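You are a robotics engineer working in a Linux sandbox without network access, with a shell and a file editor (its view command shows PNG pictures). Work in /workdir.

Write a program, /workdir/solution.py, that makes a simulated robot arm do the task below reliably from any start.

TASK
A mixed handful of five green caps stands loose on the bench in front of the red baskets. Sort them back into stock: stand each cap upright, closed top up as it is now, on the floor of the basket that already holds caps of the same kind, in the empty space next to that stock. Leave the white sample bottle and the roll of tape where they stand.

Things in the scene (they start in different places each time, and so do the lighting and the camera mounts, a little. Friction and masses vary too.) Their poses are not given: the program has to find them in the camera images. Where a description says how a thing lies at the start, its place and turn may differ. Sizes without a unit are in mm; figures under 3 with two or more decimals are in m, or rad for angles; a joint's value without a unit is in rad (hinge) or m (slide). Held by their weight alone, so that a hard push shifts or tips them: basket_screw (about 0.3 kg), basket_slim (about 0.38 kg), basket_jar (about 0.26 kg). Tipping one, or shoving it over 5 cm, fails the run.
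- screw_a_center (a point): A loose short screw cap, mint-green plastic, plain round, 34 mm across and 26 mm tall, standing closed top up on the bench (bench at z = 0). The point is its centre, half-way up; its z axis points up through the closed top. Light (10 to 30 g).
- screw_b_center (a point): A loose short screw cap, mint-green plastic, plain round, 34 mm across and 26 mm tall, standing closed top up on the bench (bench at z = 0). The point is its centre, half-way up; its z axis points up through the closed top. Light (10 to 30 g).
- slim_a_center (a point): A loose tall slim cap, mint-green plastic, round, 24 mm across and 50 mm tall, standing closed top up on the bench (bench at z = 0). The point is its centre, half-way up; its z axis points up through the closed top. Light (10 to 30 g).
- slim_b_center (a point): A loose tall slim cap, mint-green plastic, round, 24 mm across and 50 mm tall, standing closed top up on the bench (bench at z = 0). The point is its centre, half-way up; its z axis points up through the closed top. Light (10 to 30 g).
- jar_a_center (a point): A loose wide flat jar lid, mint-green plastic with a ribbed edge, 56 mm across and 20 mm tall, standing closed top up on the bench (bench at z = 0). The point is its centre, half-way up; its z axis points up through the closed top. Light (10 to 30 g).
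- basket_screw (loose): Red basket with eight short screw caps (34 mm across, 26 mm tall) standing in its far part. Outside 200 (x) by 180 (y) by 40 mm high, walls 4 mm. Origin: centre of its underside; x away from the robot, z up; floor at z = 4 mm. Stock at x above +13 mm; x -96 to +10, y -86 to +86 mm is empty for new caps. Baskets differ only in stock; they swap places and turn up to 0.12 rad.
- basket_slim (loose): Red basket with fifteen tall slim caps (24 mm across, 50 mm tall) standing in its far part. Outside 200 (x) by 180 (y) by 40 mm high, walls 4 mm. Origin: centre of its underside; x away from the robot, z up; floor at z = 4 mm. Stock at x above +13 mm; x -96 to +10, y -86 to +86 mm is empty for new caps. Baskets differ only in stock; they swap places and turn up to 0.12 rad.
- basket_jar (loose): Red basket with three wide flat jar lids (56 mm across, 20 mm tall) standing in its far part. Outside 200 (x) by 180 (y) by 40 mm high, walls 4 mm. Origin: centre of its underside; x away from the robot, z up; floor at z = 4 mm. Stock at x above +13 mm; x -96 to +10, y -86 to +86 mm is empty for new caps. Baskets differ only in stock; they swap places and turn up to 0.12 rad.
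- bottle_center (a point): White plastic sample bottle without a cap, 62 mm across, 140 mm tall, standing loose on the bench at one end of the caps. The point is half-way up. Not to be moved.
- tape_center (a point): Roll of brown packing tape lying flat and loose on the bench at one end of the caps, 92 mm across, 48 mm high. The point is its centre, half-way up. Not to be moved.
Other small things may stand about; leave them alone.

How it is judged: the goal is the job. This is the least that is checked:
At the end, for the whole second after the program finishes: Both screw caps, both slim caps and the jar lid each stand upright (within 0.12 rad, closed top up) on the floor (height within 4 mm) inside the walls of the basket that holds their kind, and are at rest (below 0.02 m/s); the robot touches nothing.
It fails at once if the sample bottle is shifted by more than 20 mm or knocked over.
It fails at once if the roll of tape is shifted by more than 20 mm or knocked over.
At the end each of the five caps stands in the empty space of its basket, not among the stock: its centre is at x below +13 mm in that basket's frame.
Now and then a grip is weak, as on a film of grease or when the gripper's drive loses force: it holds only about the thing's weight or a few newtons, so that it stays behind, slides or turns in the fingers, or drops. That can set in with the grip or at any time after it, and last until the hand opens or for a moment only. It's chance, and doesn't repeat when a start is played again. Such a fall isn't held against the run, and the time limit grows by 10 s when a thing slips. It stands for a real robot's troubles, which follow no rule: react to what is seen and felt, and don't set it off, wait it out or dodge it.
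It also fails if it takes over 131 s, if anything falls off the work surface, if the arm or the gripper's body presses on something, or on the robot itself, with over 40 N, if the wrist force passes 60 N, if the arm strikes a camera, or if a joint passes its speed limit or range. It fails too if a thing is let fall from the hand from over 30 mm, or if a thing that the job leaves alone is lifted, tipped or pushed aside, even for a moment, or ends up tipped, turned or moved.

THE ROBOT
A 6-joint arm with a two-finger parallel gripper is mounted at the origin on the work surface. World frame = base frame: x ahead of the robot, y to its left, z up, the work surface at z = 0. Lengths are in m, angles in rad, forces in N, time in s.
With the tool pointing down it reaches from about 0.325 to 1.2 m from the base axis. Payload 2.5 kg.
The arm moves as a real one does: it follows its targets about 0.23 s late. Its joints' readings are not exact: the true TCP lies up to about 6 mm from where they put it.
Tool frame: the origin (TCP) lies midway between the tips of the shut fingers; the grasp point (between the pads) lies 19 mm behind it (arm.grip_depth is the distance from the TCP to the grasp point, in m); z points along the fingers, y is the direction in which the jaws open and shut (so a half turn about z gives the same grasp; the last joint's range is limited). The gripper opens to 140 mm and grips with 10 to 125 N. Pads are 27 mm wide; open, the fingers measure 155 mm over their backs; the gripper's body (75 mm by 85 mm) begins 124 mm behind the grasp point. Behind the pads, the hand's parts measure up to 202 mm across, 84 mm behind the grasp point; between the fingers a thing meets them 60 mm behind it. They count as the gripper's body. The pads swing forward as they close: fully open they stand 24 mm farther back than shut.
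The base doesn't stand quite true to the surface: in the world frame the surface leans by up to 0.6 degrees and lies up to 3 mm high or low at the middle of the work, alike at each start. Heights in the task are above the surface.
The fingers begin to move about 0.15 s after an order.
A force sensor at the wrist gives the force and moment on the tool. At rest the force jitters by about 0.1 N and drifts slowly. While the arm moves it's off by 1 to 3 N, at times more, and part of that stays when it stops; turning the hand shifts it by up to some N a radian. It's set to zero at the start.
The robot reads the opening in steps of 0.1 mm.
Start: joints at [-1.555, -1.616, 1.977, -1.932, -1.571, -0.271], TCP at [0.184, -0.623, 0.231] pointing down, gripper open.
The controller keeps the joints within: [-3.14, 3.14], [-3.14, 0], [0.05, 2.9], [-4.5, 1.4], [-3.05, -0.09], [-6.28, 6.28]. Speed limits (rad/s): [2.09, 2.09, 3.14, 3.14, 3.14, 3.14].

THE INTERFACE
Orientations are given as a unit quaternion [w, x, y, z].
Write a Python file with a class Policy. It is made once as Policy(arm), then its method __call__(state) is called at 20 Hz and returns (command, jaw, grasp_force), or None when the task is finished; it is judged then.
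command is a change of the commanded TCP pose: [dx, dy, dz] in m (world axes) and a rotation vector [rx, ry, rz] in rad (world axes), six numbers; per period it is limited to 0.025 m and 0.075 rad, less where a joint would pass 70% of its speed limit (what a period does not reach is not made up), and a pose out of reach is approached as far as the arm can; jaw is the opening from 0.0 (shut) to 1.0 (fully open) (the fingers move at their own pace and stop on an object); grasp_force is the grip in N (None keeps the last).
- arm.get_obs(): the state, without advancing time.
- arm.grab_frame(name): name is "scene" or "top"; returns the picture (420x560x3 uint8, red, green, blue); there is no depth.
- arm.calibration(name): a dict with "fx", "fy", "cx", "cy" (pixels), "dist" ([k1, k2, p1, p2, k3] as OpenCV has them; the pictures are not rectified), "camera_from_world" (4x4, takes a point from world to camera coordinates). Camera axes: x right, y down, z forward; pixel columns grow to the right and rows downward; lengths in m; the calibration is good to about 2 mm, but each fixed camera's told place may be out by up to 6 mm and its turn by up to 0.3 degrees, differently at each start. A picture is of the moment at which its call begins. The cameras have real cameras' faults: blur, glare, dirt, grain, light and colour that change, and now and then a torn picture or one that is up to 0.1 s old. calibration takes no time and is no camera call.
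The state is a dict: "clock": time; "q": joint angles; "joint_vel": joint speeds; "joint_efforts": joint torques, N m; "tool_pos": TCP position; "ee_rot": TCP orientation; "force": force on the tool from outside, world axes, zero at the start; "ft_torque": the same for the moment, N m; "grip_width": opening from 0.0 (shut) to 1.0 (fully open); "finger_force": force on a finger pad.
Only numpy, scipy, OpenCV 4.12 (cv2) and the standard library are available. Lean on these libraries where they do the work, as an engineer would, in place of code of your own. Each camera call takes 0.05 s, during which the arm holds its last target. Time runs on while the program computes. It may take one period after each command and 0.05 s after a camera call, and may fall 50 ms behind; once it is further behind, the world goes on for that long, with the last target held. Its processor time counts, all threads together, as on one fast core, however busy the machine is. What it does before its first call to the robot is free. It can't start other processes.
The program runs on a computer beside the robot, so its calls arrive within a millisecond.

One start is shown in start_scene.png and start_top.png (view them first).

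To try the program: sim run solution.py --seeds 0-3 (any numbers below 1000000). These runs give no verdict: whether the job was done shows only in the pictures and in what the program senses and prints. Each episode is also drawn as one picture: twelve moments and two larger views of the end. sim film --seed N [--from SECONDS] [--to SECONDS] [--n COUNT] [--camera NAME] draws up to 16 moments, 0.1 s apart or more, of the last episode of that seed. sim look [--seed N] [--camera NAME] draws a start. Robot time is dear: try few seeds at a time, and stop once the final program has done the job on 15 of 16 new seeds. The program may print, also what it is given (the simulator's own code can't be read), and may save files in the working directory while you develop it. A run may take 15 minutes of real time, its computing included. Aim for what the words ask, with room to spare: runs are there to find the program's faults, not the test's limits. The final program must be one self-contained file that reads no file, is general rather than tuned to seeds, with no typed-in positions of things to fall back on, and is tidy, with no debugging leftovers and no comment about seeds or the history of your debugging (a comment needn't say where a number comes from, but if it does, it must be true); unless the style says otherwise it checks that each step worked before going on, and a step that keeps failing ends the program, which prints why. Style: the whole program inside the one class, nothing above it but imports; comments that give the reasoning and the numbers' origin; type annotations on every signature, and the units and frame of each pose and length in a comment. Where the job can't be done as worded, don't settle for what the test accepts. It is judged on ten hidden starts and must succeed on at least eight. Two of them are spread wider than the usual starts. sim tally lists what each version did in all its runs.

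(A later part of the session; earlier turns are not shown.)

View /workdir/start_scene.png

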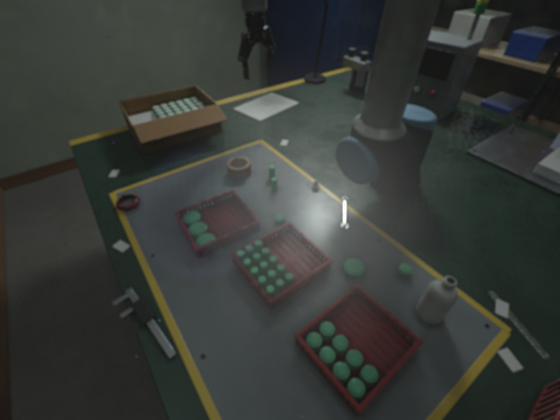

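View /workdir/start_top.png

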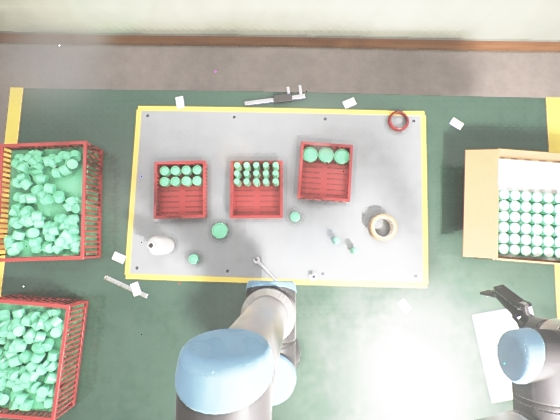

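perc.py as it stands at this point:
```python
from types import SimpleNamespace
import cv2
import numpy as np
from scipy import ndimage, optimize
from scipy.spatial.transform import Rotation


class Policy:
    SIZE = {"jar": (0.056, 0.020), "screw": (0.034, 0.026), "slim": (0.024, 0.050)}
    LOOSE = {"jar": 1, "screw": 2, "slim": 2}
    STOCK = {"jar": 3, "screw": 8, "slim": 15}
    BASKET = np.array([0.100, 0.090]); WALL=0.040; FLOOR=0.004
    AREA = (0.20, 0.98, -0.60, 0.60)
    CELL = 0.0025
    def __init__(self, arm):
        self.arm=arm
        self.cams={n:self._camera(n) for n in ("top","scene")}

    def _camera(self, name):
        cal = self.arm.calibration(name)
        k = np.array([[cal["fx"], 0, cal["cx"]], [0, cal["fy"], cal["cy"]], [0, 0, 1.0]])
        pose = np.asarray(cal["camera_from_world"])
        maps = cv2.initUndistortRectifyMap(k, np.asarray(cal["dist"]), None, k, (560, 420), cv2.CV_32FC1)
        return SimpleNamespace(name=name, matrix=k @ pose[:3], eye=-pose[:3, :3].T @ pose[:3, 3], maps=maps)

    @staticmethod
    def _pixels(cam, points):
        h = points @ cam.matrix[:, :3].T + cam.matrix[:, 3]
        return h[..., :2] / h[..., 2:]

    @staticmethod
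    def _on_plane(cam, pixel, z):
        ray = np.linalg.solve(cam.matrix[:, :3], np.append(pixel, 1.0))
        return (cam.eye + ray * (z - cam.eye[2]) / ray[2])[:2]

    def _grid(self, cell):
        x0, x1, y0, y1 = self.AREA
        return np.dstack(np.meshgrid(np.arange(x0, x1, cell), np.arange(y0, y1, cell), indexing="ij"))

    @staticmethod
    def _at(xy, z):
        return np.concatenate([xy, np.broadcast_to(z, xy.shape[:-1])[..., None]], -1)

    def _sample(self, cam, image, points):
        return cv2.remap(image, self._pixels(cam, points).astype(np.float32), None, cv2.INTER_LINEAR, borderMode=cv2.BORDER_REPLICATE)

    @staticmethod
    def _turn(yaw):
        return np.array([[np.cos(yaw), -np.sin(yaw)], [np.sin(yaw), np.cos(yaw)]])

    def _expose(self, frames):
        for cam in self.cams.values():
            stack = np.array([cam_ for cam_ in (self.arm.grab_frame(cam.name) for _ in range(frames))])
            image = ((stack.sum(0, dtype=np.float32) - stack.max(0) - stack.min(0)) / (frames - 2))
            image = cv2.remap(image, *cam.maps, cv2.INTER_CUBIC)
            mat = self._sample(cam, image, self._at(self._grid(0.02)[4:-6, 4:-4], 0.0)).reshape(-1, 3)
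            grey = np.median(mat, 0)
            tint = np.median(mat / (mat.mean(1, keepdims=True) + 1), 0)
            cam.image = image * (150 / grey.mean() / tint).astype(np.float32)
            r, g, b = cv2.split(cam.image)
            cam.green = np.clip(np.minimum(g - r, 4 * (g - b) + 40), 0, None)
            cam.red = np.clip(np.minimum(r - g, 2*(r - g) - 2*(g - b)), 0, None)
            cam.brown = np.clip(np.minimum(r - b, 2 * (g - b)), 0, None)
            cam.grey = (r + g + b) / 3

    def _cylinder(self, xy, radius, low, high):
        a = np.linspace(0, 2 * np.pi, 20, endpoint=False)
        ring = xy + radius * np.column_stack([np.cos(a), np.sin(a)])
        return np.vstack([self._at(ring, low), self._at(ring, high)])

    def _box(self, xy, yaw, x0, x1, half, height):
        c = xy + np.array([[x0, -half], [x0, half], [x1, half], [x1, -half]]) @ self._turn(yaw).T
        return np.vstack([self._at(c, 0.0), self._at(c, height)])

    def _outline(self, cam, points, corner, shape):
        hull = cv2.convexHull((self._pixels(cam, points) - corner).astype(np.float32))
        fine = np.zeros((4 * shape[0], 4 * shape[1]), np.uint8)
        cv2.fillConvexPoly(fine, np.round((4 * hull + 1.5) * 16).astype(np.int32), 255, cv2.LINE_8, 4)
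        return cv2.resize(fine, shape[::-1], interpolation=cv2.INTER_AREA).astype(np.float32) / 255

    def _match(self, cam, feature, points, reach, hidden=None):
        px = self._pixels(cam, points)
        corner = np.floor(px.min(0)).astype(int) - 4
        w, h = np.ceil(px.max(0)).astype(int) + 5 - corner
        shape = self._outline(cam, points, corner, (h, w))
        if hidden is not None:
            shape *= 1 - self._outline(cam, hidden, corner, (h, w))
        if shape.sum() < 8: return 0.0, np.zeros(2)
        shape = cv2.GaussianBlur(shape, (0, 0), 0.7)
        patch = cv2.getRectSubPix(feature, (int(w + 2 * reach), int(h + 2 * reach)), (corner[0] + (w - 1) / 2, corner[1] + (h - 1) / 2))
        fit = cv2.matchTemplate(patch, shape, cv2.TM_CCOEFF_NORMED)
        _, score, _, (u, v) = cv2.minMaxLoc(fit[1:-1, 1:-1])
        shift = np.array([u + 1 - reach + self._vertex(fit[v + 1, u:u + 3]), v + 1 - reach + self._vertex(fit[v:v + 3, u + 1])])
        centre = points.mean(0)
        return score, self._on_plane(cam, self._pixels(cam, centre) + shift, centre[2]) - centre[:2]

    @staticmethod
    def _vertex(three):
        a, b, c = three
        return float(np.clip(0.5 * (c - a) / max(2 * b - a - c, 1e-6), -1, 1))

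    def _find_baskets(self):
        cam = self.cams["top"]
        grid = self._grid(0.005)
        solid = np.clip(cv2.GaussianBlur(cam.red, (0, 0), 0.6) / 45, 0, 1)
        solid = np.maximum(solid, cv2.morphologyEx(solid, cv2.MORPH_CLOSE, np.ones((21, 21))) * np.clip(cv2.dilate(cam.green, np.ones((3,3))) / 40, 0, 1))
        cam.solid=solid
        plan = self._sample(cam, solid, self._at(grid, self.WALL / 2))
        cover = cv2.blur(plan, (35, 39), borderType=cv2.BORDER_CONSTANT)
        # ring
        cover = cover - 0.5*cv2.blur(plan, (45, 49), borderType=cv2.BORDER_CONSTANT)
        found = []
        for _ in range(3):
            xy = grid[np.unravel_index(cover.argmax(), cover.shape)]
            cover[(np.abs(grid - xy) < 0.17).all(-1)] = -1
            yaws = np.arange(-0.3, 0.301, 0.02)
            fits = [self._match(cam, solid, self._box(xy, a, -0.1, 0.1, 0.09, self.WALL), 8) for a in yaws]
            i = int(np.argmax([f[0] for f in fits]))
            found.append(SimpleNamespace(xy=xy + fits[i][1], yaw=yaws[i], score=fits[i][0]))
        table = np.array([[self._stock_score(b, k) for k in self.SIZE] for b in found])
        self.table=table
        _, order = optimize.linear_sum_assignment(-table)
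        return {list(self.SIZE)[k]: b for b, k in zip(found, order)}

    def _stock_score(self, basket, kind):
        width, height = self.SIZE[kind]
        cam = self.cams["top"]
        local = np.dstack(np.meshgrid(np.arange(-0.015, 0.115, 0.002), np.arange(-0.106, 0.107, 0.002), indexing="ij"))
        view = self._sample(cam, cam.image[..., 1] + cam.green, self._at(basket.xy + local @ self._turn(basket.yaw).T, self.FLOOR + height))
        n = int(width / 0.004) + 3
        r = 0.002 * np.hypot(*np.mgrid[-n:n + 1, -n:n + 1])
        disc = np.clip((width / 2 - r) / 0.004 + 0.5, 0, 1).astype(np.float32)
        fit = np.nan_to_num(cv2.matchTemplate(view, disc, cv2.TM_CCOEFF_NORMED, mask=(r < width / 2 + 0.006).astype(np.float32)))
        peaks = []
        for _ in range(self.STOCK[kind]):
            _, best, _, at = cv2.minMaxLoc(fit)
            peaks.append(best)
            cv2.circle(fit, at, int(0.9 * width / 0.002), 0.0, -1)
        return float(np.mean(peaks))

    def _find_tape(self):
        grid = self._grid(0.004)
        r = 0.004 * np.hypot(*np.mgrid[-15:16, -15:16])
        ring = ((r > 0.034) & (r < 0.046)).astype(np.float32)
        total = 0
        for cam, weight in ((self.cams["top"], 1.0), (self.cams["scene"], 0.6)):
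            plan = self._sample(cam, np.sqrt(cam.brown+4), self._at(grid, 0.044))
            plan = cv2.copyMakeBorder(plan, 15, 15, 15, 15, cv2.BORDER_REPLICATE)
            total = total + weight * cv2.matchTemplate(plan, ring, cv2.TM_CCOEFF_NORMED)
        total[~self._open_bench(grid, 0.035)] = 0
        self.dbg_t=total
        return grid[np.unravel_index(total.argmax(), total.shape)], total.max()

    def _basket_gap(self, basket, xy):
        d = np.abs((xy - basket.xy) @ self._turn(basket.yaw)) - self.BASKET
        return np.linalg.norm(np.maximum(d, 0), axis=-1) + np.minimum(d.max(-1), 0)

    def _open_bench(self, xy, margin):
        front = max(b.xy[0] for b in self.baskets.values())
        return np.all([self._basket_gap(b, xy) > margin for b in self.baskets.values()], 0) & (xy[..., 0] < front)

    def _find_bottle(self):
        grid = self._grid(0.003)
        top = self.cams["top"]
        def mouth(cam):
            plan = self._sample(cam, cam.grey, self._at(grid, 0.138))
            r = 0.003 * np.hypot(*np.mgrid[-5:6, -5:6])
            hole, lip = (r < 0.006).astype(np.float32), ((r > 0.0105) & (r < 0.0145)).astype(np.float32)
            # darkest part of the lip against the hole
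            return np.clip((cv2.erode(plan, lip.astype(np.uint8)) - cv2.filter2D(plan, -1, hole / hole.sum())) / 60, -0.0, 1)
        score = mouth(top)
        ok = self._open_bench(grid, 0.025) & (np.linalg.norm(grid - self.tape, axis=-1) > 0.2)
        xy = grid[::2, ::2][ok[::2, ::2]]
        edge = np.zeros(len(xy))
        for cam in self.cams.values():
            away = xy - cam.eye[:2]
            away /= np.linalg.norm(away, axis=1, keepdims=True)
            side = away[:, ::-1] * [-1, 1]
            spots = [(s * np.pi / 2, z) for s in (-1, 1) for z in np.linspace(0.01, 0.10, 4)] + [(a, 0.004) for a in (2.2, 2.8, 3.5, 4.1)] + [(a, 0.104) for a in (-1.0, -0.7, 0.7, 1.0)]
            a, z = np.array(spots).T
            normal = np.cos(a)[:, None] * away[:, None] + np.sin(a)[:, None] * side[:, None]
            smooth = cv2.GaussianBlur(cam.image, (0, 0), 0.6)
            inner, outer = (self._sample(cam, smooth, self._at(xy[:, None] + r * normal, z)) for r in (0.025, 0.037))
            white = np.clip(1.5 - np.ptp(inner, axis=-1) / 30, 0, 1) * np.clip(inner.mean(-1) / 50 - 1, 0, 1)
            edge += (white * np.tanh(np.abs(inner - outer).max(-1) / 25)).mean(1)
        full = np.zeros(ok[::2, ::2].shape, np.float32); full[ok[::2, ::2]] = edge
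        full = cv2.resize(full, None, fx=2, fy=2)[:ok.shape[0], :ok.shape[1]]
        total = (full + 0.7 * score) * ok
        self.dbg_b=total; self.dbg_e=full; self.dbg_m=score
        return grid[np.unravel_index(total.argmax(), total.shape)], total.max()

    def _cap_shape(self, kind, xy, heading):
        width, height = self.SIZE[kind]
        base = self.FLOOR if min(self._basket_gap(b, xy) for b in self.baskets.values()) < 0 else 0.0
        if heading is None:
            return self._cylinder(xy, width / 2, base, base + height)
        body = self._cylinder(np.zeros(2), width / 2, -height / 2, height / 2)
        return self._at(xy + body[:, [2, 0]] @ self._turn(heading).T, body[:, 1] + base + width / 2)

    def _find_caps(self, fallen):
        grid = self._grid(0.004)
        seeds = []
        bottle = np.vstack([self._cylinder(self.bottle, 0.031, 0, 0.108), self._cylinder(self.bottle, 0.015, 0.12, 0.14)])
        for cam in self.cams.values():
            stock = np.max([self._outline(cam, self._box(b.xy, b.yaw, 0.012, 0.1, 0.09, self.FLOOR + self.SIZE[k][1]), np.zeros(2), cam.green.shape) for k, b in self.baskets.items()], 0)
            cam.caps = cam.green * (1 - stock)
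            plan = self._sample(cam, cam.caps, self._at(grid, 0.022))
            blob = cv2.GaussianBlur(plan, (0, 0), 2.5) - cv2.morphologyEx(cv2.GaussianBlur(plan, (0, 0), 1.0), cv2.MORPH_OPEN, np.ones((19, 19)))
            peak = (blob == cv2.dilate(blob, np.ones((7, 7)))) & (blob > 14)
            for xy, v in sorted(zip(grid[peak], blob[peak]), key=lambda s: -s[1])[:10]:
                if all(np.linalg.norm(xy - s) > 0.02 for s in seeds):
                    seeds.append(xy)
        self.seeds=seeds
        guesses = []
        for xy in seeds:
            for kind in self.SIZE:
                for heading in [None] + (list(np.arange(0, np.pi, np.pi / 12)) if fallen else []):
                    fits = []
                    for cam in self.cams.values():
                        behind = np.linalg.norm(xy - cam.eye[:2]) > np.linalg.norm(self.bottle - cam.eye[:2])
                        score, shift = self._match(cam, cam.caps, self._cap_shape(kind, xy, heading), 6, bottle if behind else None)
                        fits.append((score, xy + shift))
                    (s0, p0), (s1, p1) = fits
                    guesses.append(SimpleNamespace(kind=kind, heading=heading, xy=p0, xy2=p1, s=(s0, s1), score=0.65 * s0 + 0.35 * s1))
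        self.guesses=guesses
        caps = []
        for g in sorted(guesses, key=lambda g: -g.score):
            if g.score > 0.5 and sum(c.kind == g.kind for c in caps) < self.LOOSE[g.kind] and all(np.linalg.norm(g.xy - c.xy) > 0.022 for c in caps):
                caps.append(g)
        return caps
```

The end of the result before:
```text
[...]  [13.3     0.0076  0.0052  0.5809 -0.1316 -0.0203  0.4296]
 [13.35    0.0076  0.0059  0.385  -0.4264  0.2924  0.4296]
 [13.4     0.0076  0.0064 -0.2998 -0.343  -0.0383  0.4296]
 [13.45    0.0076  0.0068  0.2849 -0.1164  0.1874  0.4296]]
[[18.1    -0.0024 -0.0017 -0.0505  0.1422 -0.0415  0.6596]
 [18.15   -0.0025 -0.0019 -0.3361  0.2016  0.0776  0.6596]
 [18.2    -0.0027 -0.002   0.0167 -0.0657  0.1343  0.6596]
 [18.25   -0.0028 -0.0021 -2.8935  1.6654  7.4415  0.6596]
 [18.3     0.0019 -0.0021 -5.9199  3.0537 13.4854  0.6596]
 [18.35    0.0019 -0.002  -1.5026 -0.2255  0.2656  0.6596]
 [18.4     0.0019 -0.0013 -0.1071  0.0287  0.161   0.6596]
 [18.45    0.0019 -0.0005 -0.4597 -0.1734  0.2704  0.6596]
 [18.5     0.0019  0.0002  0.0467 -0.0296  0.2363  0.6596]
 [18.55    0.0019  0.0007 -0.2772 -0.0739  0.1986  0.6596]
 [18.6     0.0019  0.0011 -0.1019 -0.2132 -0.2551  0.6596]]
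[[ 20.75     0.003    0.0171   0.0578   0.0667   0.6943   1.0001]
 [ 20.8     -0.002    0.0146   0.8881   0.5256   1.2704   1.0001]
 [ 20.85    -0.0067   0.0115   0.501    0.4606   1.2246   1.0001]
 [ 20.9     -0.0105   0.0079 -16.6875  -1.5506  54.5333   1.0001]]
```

```bash
cd /workdir; python3 - <<'E'
s=open('perc.py').read()
s=s.replace("""            cam.image = image * (150 / grey.mean() / tint).astype(np.float32)
""","""            gain = (150 / grey.mean() / tint).astype(np.float32)
            cam.image = np.minimum(image * gain, 255 * gain.min())
""")
s=s.replace("np.minimum(g - r, 4 * (g - b) + 40)","np.minimum(g - r, 4 * (g - b) + 60)")
s=s.replace("""        solid = np.maximum(solid, cv2.morphologyEx(solid, cv2.MORPH_CLOSE, np.ones((21, 21))) * np.clip(cv2.dilate(cam.green, np.ones((3,3))) / 40, 0, 1))
""","""        solid = np.maximum(solid, np.clip((cam.green - 15) / 30, 0, 1) * np.clip((cam.image[..., 1] - 100) / 30, 0, 1))
        solid = cv2.morphologyEx(solid, cv2.MORPH_CLOSE, np.ones((4, 4)), anchor=(-1,-1)) if 0 else cv2.morphologyEx(solid, cv2.MORPH_CLOSE, np.ones((3, 3)))
""")
open('perc.py','w').write(s)
E
python3 tp.py "range(8)" | grep -E "array|other|jar"
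cat > v1.py <<'E'
import sys,pickle,os,time
sys.path.insert(0,'/workdir')
import numpy as np
from types import SimpleNamespace
from scipy.spatial.transform import Rotation
#PERC
    def __call__(self, state):
        self.state = state
        if not hasattr(self,'job'):
            self.pos = np.array(state["tool_pos"]); self.rot = Rotation.from_quat(state["ee_rot"], scalar_first=True)
            self.park = self.pos.copy(); self.jaw = 1.0
            self.yaw=self.rot.as_euler('ZYX')[0]
            self.job = self._job(); self.f=open('/workdir/data/log_%d.txt'%(time.time()*10),'w'); self.phase=0
        self.f.write(' '.join('%.5f'%x for x in np.r_[state['clock'],self.pos,state['tool_pos'],state['force'],state['grip_width']*.14,state['finger_force'],self.jaw*.14,self.phase])+'\n');self.f.flush()
        t = next(self.job, None)
        if t is None: return None
        cmd = np.r_[t[0] - self.pos, (t[1] * self.rot.inv()).as_rotvec()]
        self.pos, self.rot = t
        return cmd, self.jaw, 12.0
    @staticmethod
    def _down(yaw): return Rotation.from_euler('ZX',[yaw,np.pi])
    def _wait(self,T):
        for _ in range(round(T*20)): yield self.pos,self.rot
    def _settle(self,tol=.001):
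        for _ in range(30):
            if np.linalg.norm(self.state['tool_pos']-self.pos)<tol: return
            yield self.pos,self.rot
        print('unsettled',self.state['tool_pos']-self.pos)
    def _move(self,goal,yaw=None,speed=.4,acc=1.0):
        a,b=self.pos.copy(),np.array(goal,float);y0=self.yaw;y1=y0 if yaw is None else yaw
        pa,pb=[np.array([np.hypot(*p[:2]),np.arctan2(p[1],p[0]),p[2]]) for p in(a,b)]
        L=np.linalg.norm((pb-pa)*[1,(pa[0]+pb[0])/2,1])
        T=max(1.5*L/speed,np.sqrt(6*L/acc),1.5*abs(y1-y0)/1.1,1.5*abs(pb[1]-pa[1])/1.1,.1)
        n=int(np.ceil(T*20))
        for i in range(1,n+1):
            u=i/n;u=u*u*(3-2*u);p=pa+(pb-pa)*u;self.yaw=y0+(y1-y0)*u
            yield np.array([p[0]*np.cos(p[1]),p[0]*np.sin(p[1]),p[2]]),self._down(self.yaw)
    @staticmethod
    def _swing(w): return .1*(np.cos(.049)-np.sqrt(1-(w/.2-.049)**2))
    def _jaws(self,w,rate=.1):
        now=self.state['grip_width']*.14
        for x in np.linspace(now,w,int(abs(w-now)/rate*20)+2)[1:]:
            self.jaw=x/.14; yield self.pos,self.rot
    def _touch(self,low):
        base=[self.state['force'][2]]
        while self.pos[2]>low:
            if self.state['force'][2]-np.median(base[-10:])>1.5:
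                z=self.state['tool_pos'][2]
                yield np.r_[self.pos[:2],z+.004],self.rot
                return z
            base.append(self.state['force'][2])
            yield self.pos-[0,0,.003/20],self.rot
        return None
    def _bench(self,xy):
        f=lambda p:np.array([1,p[0]-.55,p[1]])
        P=np.diag([.0035,.008,.008])**2;m=np.zeros(3)
        for p,z in self.touches:
            h=f(p);k=P@h/(h@P@h+.0007**2);m=m+k*(z-h@m);P=P-np.outer(k,h@P)
        h=f(xy);return h@m,np.sqrt(h@P@h+.0005**2)
    def _obstacles(self,skip):
        pts=[self._cylinder(self.bottle,.031,.05,.11),self._cylinder(self.bottle,.031,.07,.09),self._cylinder(self.bottle,.016,.125,.14),self._cylinder(self.tape,.046,.024,.048)]
        for k,b in self.baskets.items():
            u=np.linspace(-1,1,21);o=np.ones(21)
            rim=np.vstack([np.c_[u,o],np.c_[u,-o],np.c_[o,u],np.c_[-o,u]])*(self.BASKET-.002)
            pts.append(self._at(b.xy+rim@self._turn(b.yaw).T,.04))
            pts.append(self._at(b.xy+np.c_[o*.013,u*.086]@self._turn(b.yaw).T,.004+self.SIZE[k][1]))
        pts+=[self._cap_shape(c.kind,c.xy,c.heading) for c in self.caps if c is not skip]
        return np.vstack(pts)
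    def _room(self,pts,tcp,rot,w):
        q=rot.apply(pts-tcp,inverse=True);x,y,b=abs(q[:,0]),abs(q[:,1]),-q[:,2]
        d=[np.linalg.norm(np.maximum(np.c_[x-hx,y-hy,b0-b],0),axis=1).min() for hx,hy,b0 in((.0135,w/2+.011,-.02),(.02,max(w/2+.031,.065),.06),(.038,.065,.14))]
        return min(d)
    def _job(self):
        np.set_printoptions(precision=4,suppress=True)
        self._expose(5);self.baskets=self._find_baskets();self.tape,_=self._find_tape();self.bottle,_=self._find_bottle()
        self.caps=self._find_caps(False);self.touches=[]
        off=.3*np.median([c.xy2-c.xy for c in self.caps],0);print('scene-top',off/.3*1000)
        def home(c):
            b=self.baskets[c.kind];l=(c.xy-b.xy)@self._turn(b.yaw);return -.096<l[0]<.005 and abs(l[1])<.086
        for it in range(8):
            todo=[c for c in self.caps if not home(c)]
            if not todo: break
            c=min(todo,key=lambda c:list(self.SIZE).index(c.kind));w,h=self.SIZE[c.kind]
            if c.heading is not None: print('LYING',c);return
            pts=self._obstacles(c);pts=pts[np.linalg.norm(pts[:,:2]-c.xy,axis=1)<.17]
            pts=np.vstack([pts,[9,9,0]])
            y0=-1.28
            room,m,yaw=max(((min(self._room(pts,np.r_[c.xy,0],self._down(a),w+2*m),m)-.001*abs(a-y0),m,a) for a in y0+np.arange(-9,10)*np.pi/18 for m in(.022,.017,.012)))
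            self.jaw=(w+2*m)/.14;xy=c.xy+off;self.phase=1
            yield from self._move([*xy,.19],yaw,speed=.48);yield from self._settle(.01)
            z,sg=self._bench(xy);sw=self._swing(w+2*m)
            yield from self._move([*xy,z+3*sg-sw],speed=.3);yield from self._settle(.0005)
            self.phase=2
            zt=yield from self._touch(z-4*sg-sw)
            print('%.1f'%self.state['clock'],c.kind,c.xy,'room %.3f m %.3f yaw %.2f'%(room,m,yaw),'bench pred %.4f+-%.4f got %.4f'%(z,sg,zt+sw))
            z=zt+sw;self.touches.append((xy,z));self.phase=3
            grip=.005-self._swing(w)
            yield from self._move([*xy,z+grip]);yield from self._settle()
            yield from self._jaws(w-.01);self.jaw=0;yield from self._wait(.4)
            print('   width %.4f ff %.1f'%(self.state['grip_width']*.14,self.state['finger_force']))
            b=self.baskets[c.kind];pts=self._obstacles(c);pts=pts[np.linalg.norm(pts[:,:2]-b.xy,axis=1)<.25]
            slots=[b.xy+self._turn(b.yaw)@[-.042,y] for y in((0,) if c.kind=='jar' else(-.038,.038))]
            room,i,yaw2=max(((min(self._room(pts,np.r_[s,.006],self._down(a),w+.014),.02)+.002*min(abs(a-yaw),1.2)-.0005*abs(a-yaw),i,a) for a in yaw+np.arange(-9,10)*np.pi/18 for i,s in enumerate(slots)))
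            xy2=slots[i]+off
            seg=c.xy+np.linspace(0,1,20)[:,None]*(slots[i]-c.xy)
            zc=.17 if np.linalg.norm(seg-self.bottle,axis=1).min()<.125 else .075
            self.phase=4
            yield from self._move([*xy,z+zc],speed=.25);self.phase=5
            yield from self._move([*xy2,z+zc],yaw2,speed=.35);yield from self._settle(.003)
            z2,sg=self._bench(xy2);self.phase=6
            if self.state['grip_width']*.14>w-.005:
                yield from self._move([*xy2,z2+.004+grip+min(2.5*sg,.005)],speed=.15);yield from self._settle(.0005);self.phase=7
                zt=yield from self._touch(z2+grip-.008)
                if zt is not None:
                    print('   place room %.3f pred %.4f+-%.4f got %.4f'%(room,z2,sg,zt-grip-.004),'width %.4f ff %.1f'%(self.state['grip_width']*.14,self.state['finger_force']));self.touches.append((xy2,zt-grip-.004))
                    yield np.r_[xy2,zt+.0005],self.rot
                else: print('   no contact')
                self.phase=8
                yield from self._wait(.1);yield from self._jaws(w+.014,.06);yield from self._wait(.3)
            else: print('   LOST')
            self.phase=9
            yield from self._move([*xy2,.19],speed=.4,acc=2)
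            yield from self._move(self.park,y0,speed=.48,acc=2);yield from self._settle(.03)
            self._expose(3);self.caps=self._find_caps(True)
            n=min(self.caps,key=lambda k:np.linalg.norm(k.xy-slots[i]))
            x1,x2=[np.array([np.cos(a),np.sin(a)]) for a in(yaw,yaw2)]
            H=np.outer(x2,x1)-np.eye(2);r=n.xy-xy2+x2*(x1@off)
            print('   seen',n.kind,n.heading,np.round(n.s,2),'turn %.2f'%(yaw2-yaw),'e',np.linalg.solve(H.T@H+.01*np.eye(2),H.T@r)*1000,len(self.caps))
        print('end',self.state['clock'],[(c.kind,c.heading,home(c)) for c in self.caps])
E
python3 - <<'E'
open('/workdir/d1.py','w').write(open('/workdir/v1.py').read().replace('#PERC',open('/workdir/perc.py').read()))
E
sim run d1.py --seeds 0-3
```

```text
   [0.855 0.32  0.355 0.332 0.907 0.48  0.252 0.578 0.758] [('jar', array([ 0.619, -0.303]), -0.14, 0.95), ('screw', array([0.692, 0.198]), -0.14, 0.92), ('slim', array([ 0.723, -0.033]), 0.1, 0.75)]
     jar [ 0.57  -0.129] [-13.681  -7.164] [0.986 0.978] alt 0.30
    best other 0.58
   [0.844 0.334 0.365 0.308 0.851 0.43  0.302 0.588 0.758] [('jar', array([ 0.609, -0.336]), 0.02, 0.96), ('screw', array([ 0.675, -0.076]), 0.16, 0.87), ('slim', array([0.616, 0.188]), -0.08, 0.72)]
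     jar [ 0.493 -0.181] [  5.322 -12.104] [0.991 0.945] alt 0.26
    best other 0.62
   [0.864 0.376 0.355 0.313 0.914 0.529 0.237 0.581 0.834] [('jar', array([0.659, 0.198]), -0.1, 0.94), ('screw', array([ 0.647, -0.319]), -0.08, 0.88), ('slim', array([ 0.69, -0.1 ]), -0.12, 0.74)]
     jar [ 0.42  -0.245] [-6.947  9.723] [0.989 0.983] alt 0.24
    best other 0.61
   [0.866 0.348 0.363 0.28  0.933 0.464 0.315 0.471 0.846] [('jar', array([ 0.692, -0.151]), -0.02, 0.9), ('screw', array([0.7  , 0.063]), -0.04, 0.81), ('slim', array([0.578, 0.333]), -0.12, 0.74)]
     jar [ 0.454 -0.314] [-1.012  3.653] [0.981 0.987] alt 0.26
    best other 0.56
   [0.864 0.317 0.364 0.31  0.918 0.522 0.344 0.604 0.812] [('jar', array([0.639, 0.134]), -0.02, 0.94), ('screw', array([ 0.58 , -0.322]), -0.12, 0.94), ('slim', array([ 0.677, -0.087]), -0.12, 0.85)]
     jar [0.412 0.168] [-12.356 -11.417] [0.992 0.956] alt 0.26
    best other 0.58
   [0.854 0.387 0.371 0.311 0.553 0.74  0.332 0.855 0.415] [('jar', array([ 0.674, -0.056]), -0.1, 0.89), ('slim', array([ 0.613, -0.331]), -0.14, 0.87), ('screw', array([0.583, 0.33 ]), -0.08, 0.78)]
     jar [0.316 0.358] [-10.113   3.6  ] [0.483 0.968] alt 0.12
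    best other 0.63
   [0.871 0.324 0.38  0.327 0.894 0.487 0.278 0.596 0.826] [('jar', array([0.661, 0.041]), 0.12, 0.93), ('screw', array([0.622, 0.31 ]), -0.02, 0.94), ('slim', array([ 0.608, -0.196]), -0.08, 0.86)]
     jar [0.444 0.038] [ 0.902 -3.842] [0.985 0.956] alt 0.23
    best other 0.57
   [0.874 0.386 0.357 0.306 0.933 0.502 0.239 0.529 0.837] [('jar', array([ 0.704, -0.15 ]), -0.06, 0.93), ('screw', array([0.64 , 0.315]), -0.06, 0.93), ('slim', array([0.68 , 0.081]), 0.18, 0.75)]
     jar [0.469 0.218] [-9.94   0.498] [0.982 0.979] alt 0.28
    best other 0.64
seed 0: ran (92.08 s, 2.78 s of it while the program computed)
  peaks (forces smoothed over 0.04 s; joint_speed as a share of its limit): {'wrist_N': 13.95, 'joint_speed': 0.48}
  printed:
    scene-top [-14.7161  -6.9419]
    6.5 jar [ 0.5698 -0.1289] room 0.021 m 0.022 yaw -2.33 bench pred 0.0000+-0.0037 got 0.0062
       width 0.0551 ff 12.0
       place room 0.022 pred 0.0067+-0.0016 got 0.0064 width 0.0551 ff 12.3
       seen jar None [0.94 0.93] turn -1.22 e [-1.0423 -1.9371] 5
    24.0 screw [ 0.5486 -0.0232] room 0.021 m 0.022 yaw -0.76 bench pred 0.0057+-0.0011 got 0.0064
       width 0.0332 ff 11.7
       place room 0.021 pred 0.0059+-0.0017 got 0.0072 width 0.0332 ff 12.1
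       seen screw 2.356194490192345 [0.92 0.88] turn -1.05 e [-3.331   3.7871] 5
    40.8 screw [ 0.3212 -0.3188] room 0.022 m 0.022 yaw -0.93 bench pred 0.0054+-0.0017 got 0.0068
       width 0.0332 ff 11.7
       place room 0.021 pred 0.0067+-0.0007 got 0.0069 width 0.0332 ff 12.1
       seen screw 2.0943951023931953 [0.9  0.93] turn -1.40 e [0.1446 3.1426] 5
    59.3 slim [0.4413 0.2092] room 0.022 m 0.022 yaw -1.28 bench pred 0.0071+-0.0010 got 0.0074
       width 0.0234 ff 11.9
       place room 0.022 pred 0.0063+-0.0007 got 0.0009 width 0.0238 ff 4.4
       seen slim None [0.8 0.9] turn 1.40 e [-2.3993 -1.3912] 5
    78.8 slim [0.4839 0.3728] room 0.021 m 0.022 yaw -1.28 bench pred 0.0083+-0.0008 got 0.0080
       width 0.0234 ff 11.8
       place room 0.015 pred 0.0049+-0.0006 got 0.0063 width 0.0234 ff 12.1
       seen slim None [0.79 0.88] turn -1.22 e [-1.7565 -1.7   ] 5
    end 89.9417 [('jar', None, np.True_), ('screw', np.float64(2.0943951023931953), np.True_), ('screw', np.float64(2.356194490192345), np.True_), ('slim', None, np.True_), ('slim', None, np.True_)]
seed 1: ran (33.67 s, 1.27 s of it while the program computed)
  peaks (forces smoothed over 0.04 s; joint_speed as a share of its limit): {'wrist_N': 9.46, 'joint_speed': 0.36}
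  printed:
    scene-top [  5.3157 -10.8407]
    6.4 jar [ 0.4926 -0.1805] room 0.022 m 0.022 yaw -1.28 bench pred 0.0000+-0.0039 got 0.0063
       width 0.0551 ff 11.9
       place room 0.022 pred 0.0067+-0.0016 got 0.0064 width 0.0551 ff 12.3
       seen jar None [0.93 0.88] turn 1.22 e [ 9.1244 -9.0911] 5
    22.4 screw [ 0.4543 -0.3114] room 0.021 m 0.022 yaw 0.12 bench pred 0.0066+-0.0010 got 0.0064
       width 0.0340 ff 0.8
       LOST
       seen slim None [0.93 0.92] turn 1.57 e [112.5225  36.8595] 5
    LYING namespace(kind='screw', heading=np.float64(2.8797932657906435), xy=array([ 0.4531, -0.3038]), xy2=array([ 0.4612, -0.3116]), s=(0.9716131687164307, 0.9427385926246643), score=0.9615070670843124)
seed 2: ran (101.95 s, 2.95 s of it while the program computed)
  peaks (forces smoothed over 0.04 s; joint_speed as a share of its limit): {'wrist_N': 35.3, 'joint_speed': 0.5}
  printed:
    scene-top [-9.6604  5.3782]
    6.6 jar [ 0.4203 -0.2445] room 0.022 m 0.022 yaw -1.28 bench pred 0.0000+-0.0042 got 0.0064
       width 0.0551 ff 11.9
    unsettled [0.0025 0.0001 0.0023]
       place room 0.022 pred 0.0031+-0.0034 got 0.0103 width 0.0545 ff 21.4
       seen jar None [0.93 0.95] turn 1.22 e [-6.6833  0.1431] 5
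    25.6 screw [0.46   0.0876] room 0.022 m 0.022 yaw -1.28 bench pred 0.0089+-0.0011 got 0.0069
       width 0.0340 ff 0.7
       LOST
       seen slim None [0.96 0.96] turn -0.35 e [ 202.6479 -295.4598] 5
    38.8 screw [0.4602 0.0878] room 0.022 m 0.022 yaw -1.28 bench pred 0.0076+-0.0008 got 0.0068
       width 0.0332 ff 11.7
       place room 0.020 pred 0.0080+-0.0015 got 0.0062 width 0.0332 ff 12.1
       seen screw 0.0 [0.91 0.94] turn -0.35 e [-1.2204  5.3102] 5
    56.5 screw [0.5793 0.0413] room 0.022 m 0.022 yaw -1.28 bench pred 0.0082+-0.0006 got 0.0065
       width 0.0332 ff 11.8
       place room 0.020 pred 0.0066+-0.0007 got 0.0062 width 0.0332 ff 12.1
       seen screw 2.8797932657906435 [0.9  0.83] turn -0.35 e [-2.0879 -0.6261] 5
    70.3 slim [ 0.3611 -0.3515] room 0.022 m 0.022 yaw -1.28 bench pred 0.0047+-0.0009 got 0.0066
       width 0.0234 ff 11.8
       place room 0.021 pred 0.0071+-0.0007 got 0.0060 width 0.0234 ff 12.1
       seen slim None [0.74 0.89] turn 1.22 e [-8.83   1.138] 5
    88.9 slim [0.287  0.3215] room 0.022 m 0.022 yaw -1.28 bench pred 0.0083+-0.0010 got 0.0083
       width 0.0234 ff 12.0
       place room 0.014 pred 0.0071+-0.0006 got 0.0062 width 0.0234 ff 12.3
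       seen slim None [0.81 0.81] turn -1.40 e [-2.7621  0.1023] 5
    end 99.8917 [('jar', None, np.True_), ('screw', np.float64(2.617993877991494), np.True_), ('screw', np.float64(2.617993877991494), np.True_), ('slim', None, np.True_), ('slim', None, np.True_)]
seed 3: ran (19.42 s, 0.67 s of it while the program computed)
  peaks (forces smoothed over 0.04 s; joint_speed as a share of its limit): {'wrist_N': 8.43, 'joint_speed': 0.53}
  printed:
    scene-top [-1.7006  3.366 ]
    6.7 jar [ 0.4537 -0.3137] room 0.021 m 0.022 yaw -1.98 bench pred 0.0000+-0.0044 got 0.0064
       width 0.0551 ff 11.9
       place room 0.022 pred 0.0048+-0.0019 got 0.0064 width 0.0551 ff 12.3
       seen jar None [0.92 0.95] turn -1.22 e [3.4237 3.9772] 5
    LYING namespace(kind='screw', heading=np.float64(0.5235987755982988), xy=array([0.4394, 0.2166]), xy2=array([0.4401, 0.2203]), s=(0.9766674041748047, 0.9816769957542419), score=0.9784207612276077)
seed 0 drawn, picture: /workdir/pics/film_14_0.png
seed 1 drawn, picture: /workdir/pics/film_14_1.png
seed 2 drawn, picture: /workdir/pics/film_14_2.png
seed 3 drawn, picture: /workdir/pics/film_14_3.png
4 run
```

View /workdir/pics/film_14_0.png

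```bash
cd /workdir; ls data/log*; python3 - <<'E'
import numpy as np,glob
import matplotlib; matplotlib.use('Agg')
import matplotlib.pyplot as P
fs=sorted(glob.glob('data/log_*'));f,a=P.subplots(len(fs),1,figsize=(18,14))
for x,n in zip(a,fs):
    L=np.loadtxt(n);x.plot(L[:,0],L[:,11],label='ff');x.plot(L[:,0],L[:,10]*300,label='w');x.plot(L[:,0],L[:,9],label='fz');x.plot(L[:,0],L[:,6]*100,label='z');x.plot(L[:,0],L[:,13]-15);x.grid();x.set_ylim(-16,36)
a[0].legend();P.tight_layout();P.savefig('r.png')
E
```

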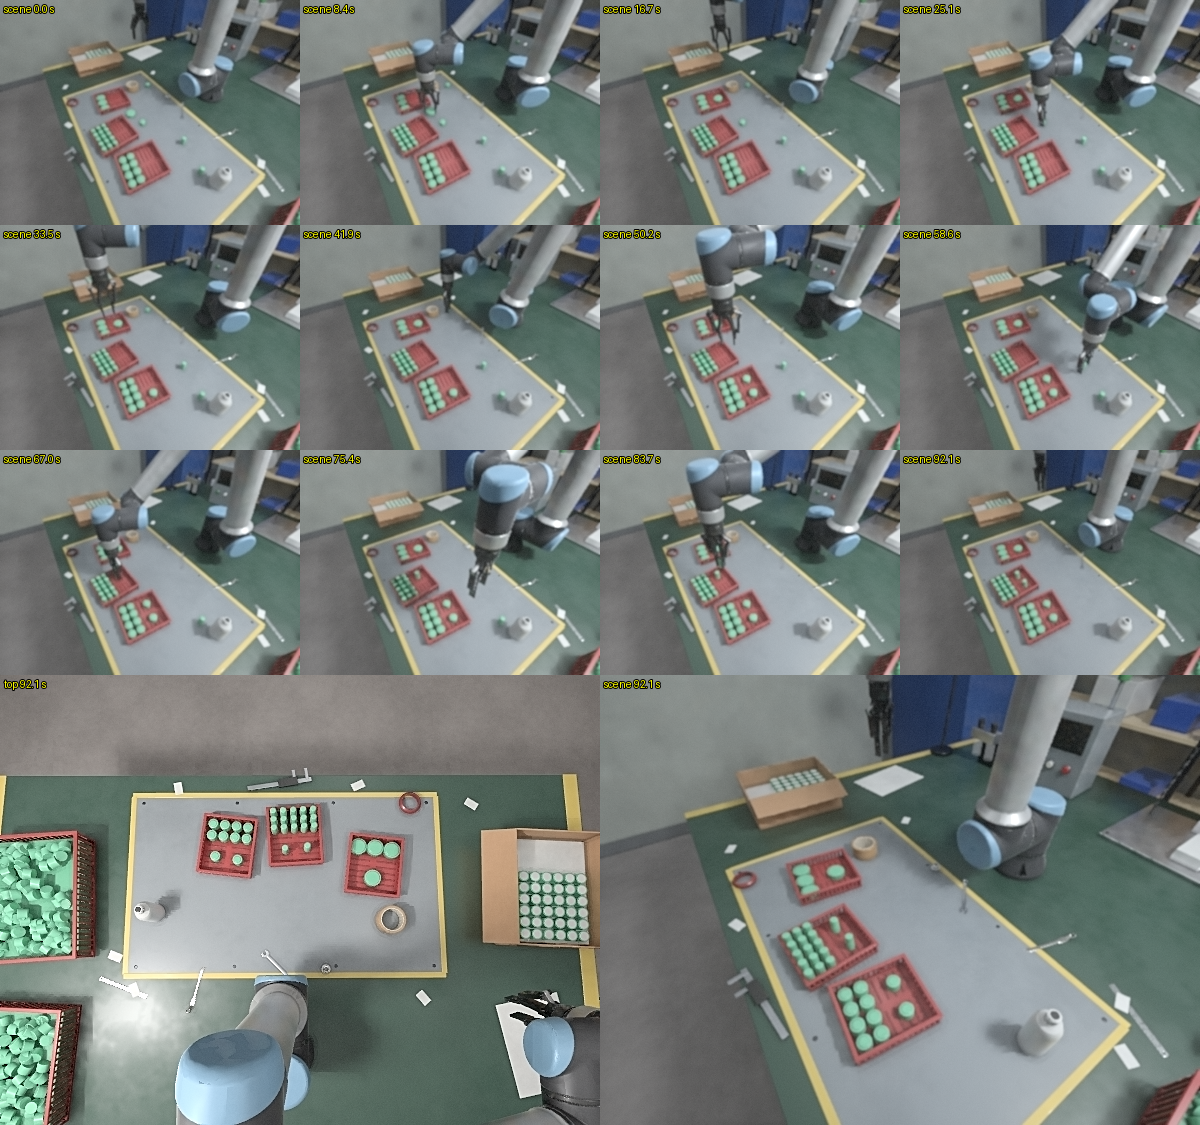

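```text
data/log_17992203440.txt
data/log_17992203441.txt
Traceback (most recent call last):
  File "<stdin>", line 2, in <module>
ModuleNotFoundError: No module named 'matplotlib'
```

```bash
cd /workdir; python3 - <<'E'
import numpy as np,glob
np.set_printoptions(precision=4,suppress=True,linewidth=200,threshold=99999)
for n in sorted(glob.glob('data/log_*')):
    L=[]
    for l in open(n,errors='ignore'):
        try:
            v=[float(x) for x in l.split()]
            if len(v)==14:L.append(v)
        except: pass
    L=np.array(L);print(n,len(L))
    bad=(L[:,13]>=3)&(L[:,13]<=7)&(L[:,12]==0)&(abs(L[:,11]-12)>2)
    idx=np.where(np.convolve(bad,np.ones(3),'same')>0)[0]
    print(L[idx][::2][:130,[0,3,6,9,10,11,13]])
E
```

```text
data/log_17992203440.txt 1886
[[ 7.75    0.0088  0.0088 -0.5212  0.061   0.      3.    ]
 [ 7.85    0.0088  0.009   1.2429  0.0551 11.8985  3.    ]
 [ 9.3833  0.0814  0.0813  0.6751  0.0555  5.9727  5.    ]
 [ 9.4833  0.0814  0.0814 -1.1817  0.0559  1.251   5.    ]
 [ 9.5833  0.0814  0.0815 -1.5092  0.0545 18.8639  5.    ]
 [ 9.6833  0.0814  0.0815 -1.1549  0.0545 18.8663  5.    ]
 [ 9.7833  0.0814  0.0816 -0.8133  0.0545 18.8697  5.    ]
 [ 9.8833  0.0814  0.0816 -1.1146  0.0545 18.8733  5.    ]
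 [ 9.9833  0.0814  0.0816  1.222   0.0545 18.8801  5.    ]
 [10.0833  0.0814  0.0816  0.2397  0.0545 18.8847  5.    ]
 [10.1833  0.0814  0.0816 -1.1662  0.0545 18.886   5.    ]
 [10.2833  0.0814  0.0816 -0.4832  0.0545 18.8863  5.    ]
 [10.3833  0.0814  0.0816  0.1799  0.0545 18.8862  5.    ]
 [10.4833  0.0814  0.0816 -0.3276  0.0545 18.8861  5.    ]
 [10.5833  0.0814  0.0815 -0.3421  0.0545 18.8861  5.    ]
 [10.6833  0.0814  0.0815 -1.2777  0.0545 18.8862  5.    ]
 [10.7833  0.0814  0.0815  0.1446  0.0545 18.8863  5.    ]
 [10.8833  0.0814  0.0815  0.963   0.0545 18.8864  5.    ]
 [10.9833  0.0814  0.0814 -0.2031  0.0545 18.8864  5.    ]
 [11.0833  0.0814  0.0814  0.5994  0.0545 18.8864  5.    ]
 [11.1833  0.0814  0.0814 -0.1524  0.0545 18.8866  5.    ]
 [11.2833  0.0814  0.0814  0.3259  0.0545 18.8864  5.    ]
 [11.3833  0.0777  0.0813 -0.1028  0.0545 18.8864  6.    ]
 [11.4833  0.0681  0.0801  0.5386  0.0545 18.8865  6.    ]
 [11.5833  0.0551  0.0756 -0.4473  0.0545 18.8864  6.    ]
 [11.6833  0.0408  0.0672 -0.091   0.0545 18.8862  6.    ]
 [11.7833  0.0278  0.0558  1.1978  0.0545 18.8865  6.    ]
 [11.8833  0.0182  0.0434  0.1945  0.0545 18.8866  6.    ]
 [11.9833  0.0145  0.0319  0.5834  0.0545 18.8866  6.    ]
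 [12.0833  0.0145  0.0232 -1.1306  0.0545 18.8867  6.    ]
 [12.1833  0.0145  0.0185 -0.516   0.0545 18.8871  6.    ]
 [12.2833  0.0145  0.0171 21.0738  0.0545 20.3015  6.    ]
 [12.3833  0.0145  0.0169 25.9256  0.0545 20.8064  6.    ]
 [12.4833  0.0145  0.0169 30.4343  0.0545 21.0534  6.    ]
 [12.5833  0.0145  0.0168 31.5246  0.0545 21.1261  6.    ]
 [12.6833  0.0145  0.0168 32.2927  0.0545 21.1556  6.    ]
 [12.7833  0.0145  0.0168 32.8016  0.0545 21.2079  6.    ]
 [12.8833  0.0145  0.0168 33.0169  0.0545 21.2293  6.    ]
 [12.9833  0.0145  0.0168 32.9949  0.0545 21.2367  6.    ]
 [13.0833  0.0145  0.0168 33.0342  0.0545 21.2386  6.    ]
 [13.1833  0.0145  0.0168 32.6832  0.0545 21.2105  6.    ]
 [13.2833  0.0145  0.0168 32.737   0.0545 21.2122  6.    ]
 [13.3833  0.0145  0.0168 32.7449  0.0545 21.2116  6.    ]
 [13.4833  0.0145  0.0168 32.8555  0.0545 21.2115  6.    ]
 [13.5833  0.0142  0.0168 33.2981  0.0545 21.2481  7.    ]
 [13.6833  0.0139  0.0168 34.7069  0.0545 21.3245  7.    ]
 [13.7833  0.0173  0.017  17.194   0.0545 20.1612  7.    ]
 [23.7333  0.0108  0.0109  0.9569  0.0331 11.9444  3.    ]
 [23.8333  0.0108  0.0108  0.2326  0.034   0.7759  3.    ]
 [23.9333  0.0147  0.0108 -0.1154  0.034   0.511   4.    ]
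 [24.0333  0.0248  0.0122 -0.6369  0.034   0.4855  4.    ]
 [24.1333  0.0386  0.0169 -0.0713  0.034   0.4123  4.    ]
 [24.2333  0.0536  0.0257 -0.4795  0.034   0.3088  4.    ]
 [24.3333  0.0674  0.0375 -0.0688  0.0221  0.      4.    ]
 [24.4333  0.0775  0.0506 -0.0091  0.0001  0.      4.    ]
 [24.5333  0.0814  0.0629 -0.756   0.      0.      4.    ]
 [24.6333  0.0814  0.0721 -0.5831  0.      0.      5.    ]
 [24.7333  0.0814  0.0771  0.2988  0.      0.      5.    ]
 [24.8333  0.0814  0.0795 -0.3464  0.      0.      5.    ]
 [24.9333  0.0814  0.0806 -0.1428  0.      0.      5.    ]
 [25.0333  0.0814  0.081  -0.3949  0.      0.      5.    ]
 [25.1333  0.0814  0.0813  0.4023  0.      0.      5.    ]
 [25.2333  0.0814  0.0813  1.2336  0.      0.      5.    ]
 [25.3333  0.0814  0.0814  0.0976  0.      0.      5.    ]
 [25.4333  0.0814  0.0814  1.2146  0.      0.      5.    ]
 [25.5333  0.0814  0.0814 -1.6413  0.      0.      5.    ]
 [25.6333  0.0814  0.0814 -0.1697  0.      0.      5.    ]
 [25.7333  0.0814  0.0814 -0.9765  0.      0.      5.    ]
 [25.8333  0.0814  0.0814  1.7784  0.      0.      5.    ]
 [25.9333  0.0814  0.0814  0.564   0.      0.      5.    ]
 [26.0333  0.0814  0.0815  0.6007  0.      0.      5.    ]
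 [26.1333  0.0814  0.0814 -0.5525  0.      0.      5.    ]
 [26.2333  0.0814  0.0815 -0.6419  0.      0.      5.    ]
 [26.3333  0.0814  0.0814 -0.3471  0.      0.      5.    ]
 [26.4333  0.0814  0.0814 -1.3751  0.      0.      5.    ]
 [26.5333  0.0814  0.0814 -0.8314  0.      0.      5.    ]
 [26.6333  0.0814  0.0814  0.1588  0.      0.      5.    ]
 [26.7333  0.0814  0.0814  0.9606  0.      0.      5.    ]
 [26.8333  0.0814  0.0814  0.4778  0.      0.      5.    ]
 [26.9333  0.0814  0.0814  0.5257  0.      0.      5.    ]
 [27.5333  0.19    0.1548  1.8212  0.      0.      9.    ]
 [27.675   0.078   0.0511 -0.3704  0.0003  0.      4.    ]
 [27.775   0.0819  0.0634  0.0089  0.      0.      4.    ]
 [27.875   0.0819  0.0726  0.4681  0.      0.      5.    ]
 [27.975   0.0819  0.0776  0.4017  0.      0.      5.    ]
 [28.075   0.0819  0.08    0.6004  0.      0.      5.    ]
 [28.175   0.0819  0.0811 -0.5365  0.      0.      5.    ]
 [28.275   0.0819  0.0816  1.1708  0.      0.      5.    ]
 [28.375   0.0819  0.0819  1.3609  0.      0.      5.    ]
 [28.475   0.0819  0.082  -0.029   0.      0.      5.    ]
 [28.575   0.0819  0.0822 -0.4008  0.      0.      5.    ]
 [28.675   0.0819  0.0823 -0.261   0.      0.      5.    ]
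 [28.775   0.0819  0.0823 -0.3493  0.      0.      5.    ]
 [28.875   0.0819  0.0824 -0.4053  0.      0.      5.    ]
 [28.975   0.0819  0.0824  0.1996  0.      0.      5.    ]
 [29.075   0.0819  0.0824 -0.7674  0.      0.      5.    ]
 [29.175   0.0819  0.0824  0.4875  0.      0.      5.    ]
 [29.275   0.0819  0.0824 -0.3476  0.      0.      5.    ]
 [29.375   0.0819  0.0823  1.5794  0.      0.      5.    ]
 [29.475   0.0819  0.0822  0.1675  0.      0.      5.    ]
 [29.575   0.0819  0.0822  0.267   0.      0.      5.    ]
 [29.675   0.0819  0.0821  1.0827  0.      0.      5.    ]
 [29.775   0.0819  0.0821 -0.1984  0.      0.      5.    ]
 [29.875   0.0819  0.082  -0.0958  0.      0.      5.    ]
 [29.975   0.0819  0.082   0.1678  0.      0.      5.    ]
 [30.075   0.0819  0.0819 -0.6285  0.      0.      5.    ]
 [30.175   0.0819  0.0819 -0.075   0.      0.      5.    ]
 [39.8667  0.0112  0.0112 -0.3571  0.0389  0.      3.    ]
 [39.9667  0.0112  0.0113  0.8308  0.0331 11.695   3.    ]
 [57.5833  0.0109  0.0109 -0.4363  0.0341  0.1062  3.    ]
 [71.3333  0.0114  0.0114  0.2538  0.0289  0.      3.    ]
 [71.4333  0.0114  0.0115  0.4939  0.0234 11.8356  3.    ]
 [90.0417  0.0132  0.0132 -0.0474  0.0241  0.0659  3.    ]]
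data/log_17992203441.txt 1721
[[ 7.5583  0.0087  0.0087 -0.3107  0.061   0.      3.    ]
 [ 7.6583  0.0087  0.0088  1.2775  0.0551 11.9722  3.    ]
 [25.1417  0.0108  0.0108  0.0513  0.0341  0.0847  3.    ]
 [41.875   0.0112  0.0112 -0.2737  0.0389  0.      3.    ]
 [41.975   0.0112  0.0113  1.1048  0.0331 11.6735  3.    ]
 [60.4083  0.0122  0.0122 -0.0678  0.0241  0.0689  3.    ]
 [63.5083  0.0824  0.0824  0.3839  0.0234 11.9098  5.    ]
 [63.6083  0.0824  0.0824 -0.8252  0.0238  3.9178  5.    ]
 [63.7083  0.0787  0.0823 -0.2359  0.0238  3.7844  6.    ]
 [63.8083  0.0694  0.0811 -0.4189  0.0238  3.7754  6.    ]
 [63.9083  0.0566  0.0767 -0.1533  0.0238  3.7737  6.    ]
 [64.0083  0.0427  0.0685  0.6205  0.0238  3.7737  6.    ]
 [64.1083  0.0299  0.0575  0.2618  0.0238  3.7737  6.    ]
 [64.2083  0.0206  0.0453  0.6103  0.0238  3.7737  6.    ]
 [64.3083  0.017   0.0339 -0.38    0.0238  3.7736  6.    ]
 [64.4083  0.017   0.0255 -0.5193  0.0238  3.7737  6.    ]
 [64.5083  0.017   0.0208 -0.3114  0.0238  3.7739  6.    ]
 [64.6083  0.017   0.0186 -0.0385  0.0238  3.7738  6.    ]
 [64.7083  0.017   0.0177 -0.2822  0.0238  3.7738  6.    ]
 [64.8083  0.0168  0.0173 -0.0317  0.0238  3.7736  7.    ]
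 [64.9083  0.0165  0.017  -0.2943  0.0238  3.7739  7.    ]
 [65.0083  0.0162  0.0168 -0.2042  0.0238  3.774   7.    ]
 [65.1083  0.0159  0.0165 -0.2996  0.0238  3.7738  7.    ]
 [65.2083  0.0156  0.0163 -0.1601  0.0238  3.7742  7.    ]
 [65.3083  0.0153  0.016   0.0505  0.0238  3.7741  7.    ]
 [65.4083  0.015   0.0157 -0.2953  0.0238  3.774   7.    ]
 [65.5083  0.0147  0.0154 -0.0669  0.0238  3.774   7.    ]
 [65.6083  0.0144  0.0151  0.616   0.0238  3.825   7.    ]
 [65.7083  0.0141  0.0148  0.5596  0.0238  3.8552  7.    ]
 [65.8083  0.0138  0.0145  0.842   0.0238  3.8794  7.    ]
 [65.9083  0.0135  0.0142  0.4866  0.0238  3.7879  7.    ]
 [66.0083  0.0132  0.0139  0.3463  0.0238  3.7839  7.    ]
 [66.1083  0.0129  0.0136  0.1822  0.0238  3.7865  7.    ]
 [66.2083  0.0126  0.0133  0.2782  0.0238  3.7833  7.    ]
 [66.3083  0.0123  0.013   0.3604  0.0238  3.7833  7.    ]
 [66.4083  0.012   0.0127  0.4564  0.0238  3.7851  7.    ]
 [66.5083  0.0117  0.0124  0.463   0.0238  3.7856  7.    ]
 [66.6083  0.0114  0.0121  0.471   0.0238  3.7818  7.    ]
 [66.7083  0.0111  0.0118  0.6921  0.0238  3.7839  7.    ]
 [66.8083  0.0108  0.0115  0.2602  0.0238  3.7844  7.    ]
 [66.9083  0.0105  0.0112  0.3719  0.0238  3.7838  7.    ]
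 [67.0083  0.0102  0.0109  0.3968  0.0238  3.7835  7.    ]
 [67.1083  0.0099  0.0106  0.2277  0.0238  3.7849  7.    ]
 [67.2083  0.0096  0.0103  0.4249  0.0238  3.7835  7.    ]
 [67.3083  0.0093  0.01    0.5977  0.0238  3.7856  7.    ]
 [67.4083  0.009   0.0097  3.1651  0.0238  4.2979  7.    ]
 [67.5083  0.0103  0.0099 -0.8004  0.0238  1.9461  7.    ]
 [79.8917  0.0129  0.0129  0.0829  0.0289  0.      3.    ]
 [79.9917  0.0129  0.013   0.7439  0.0234 11.8238  3.    ]]
```

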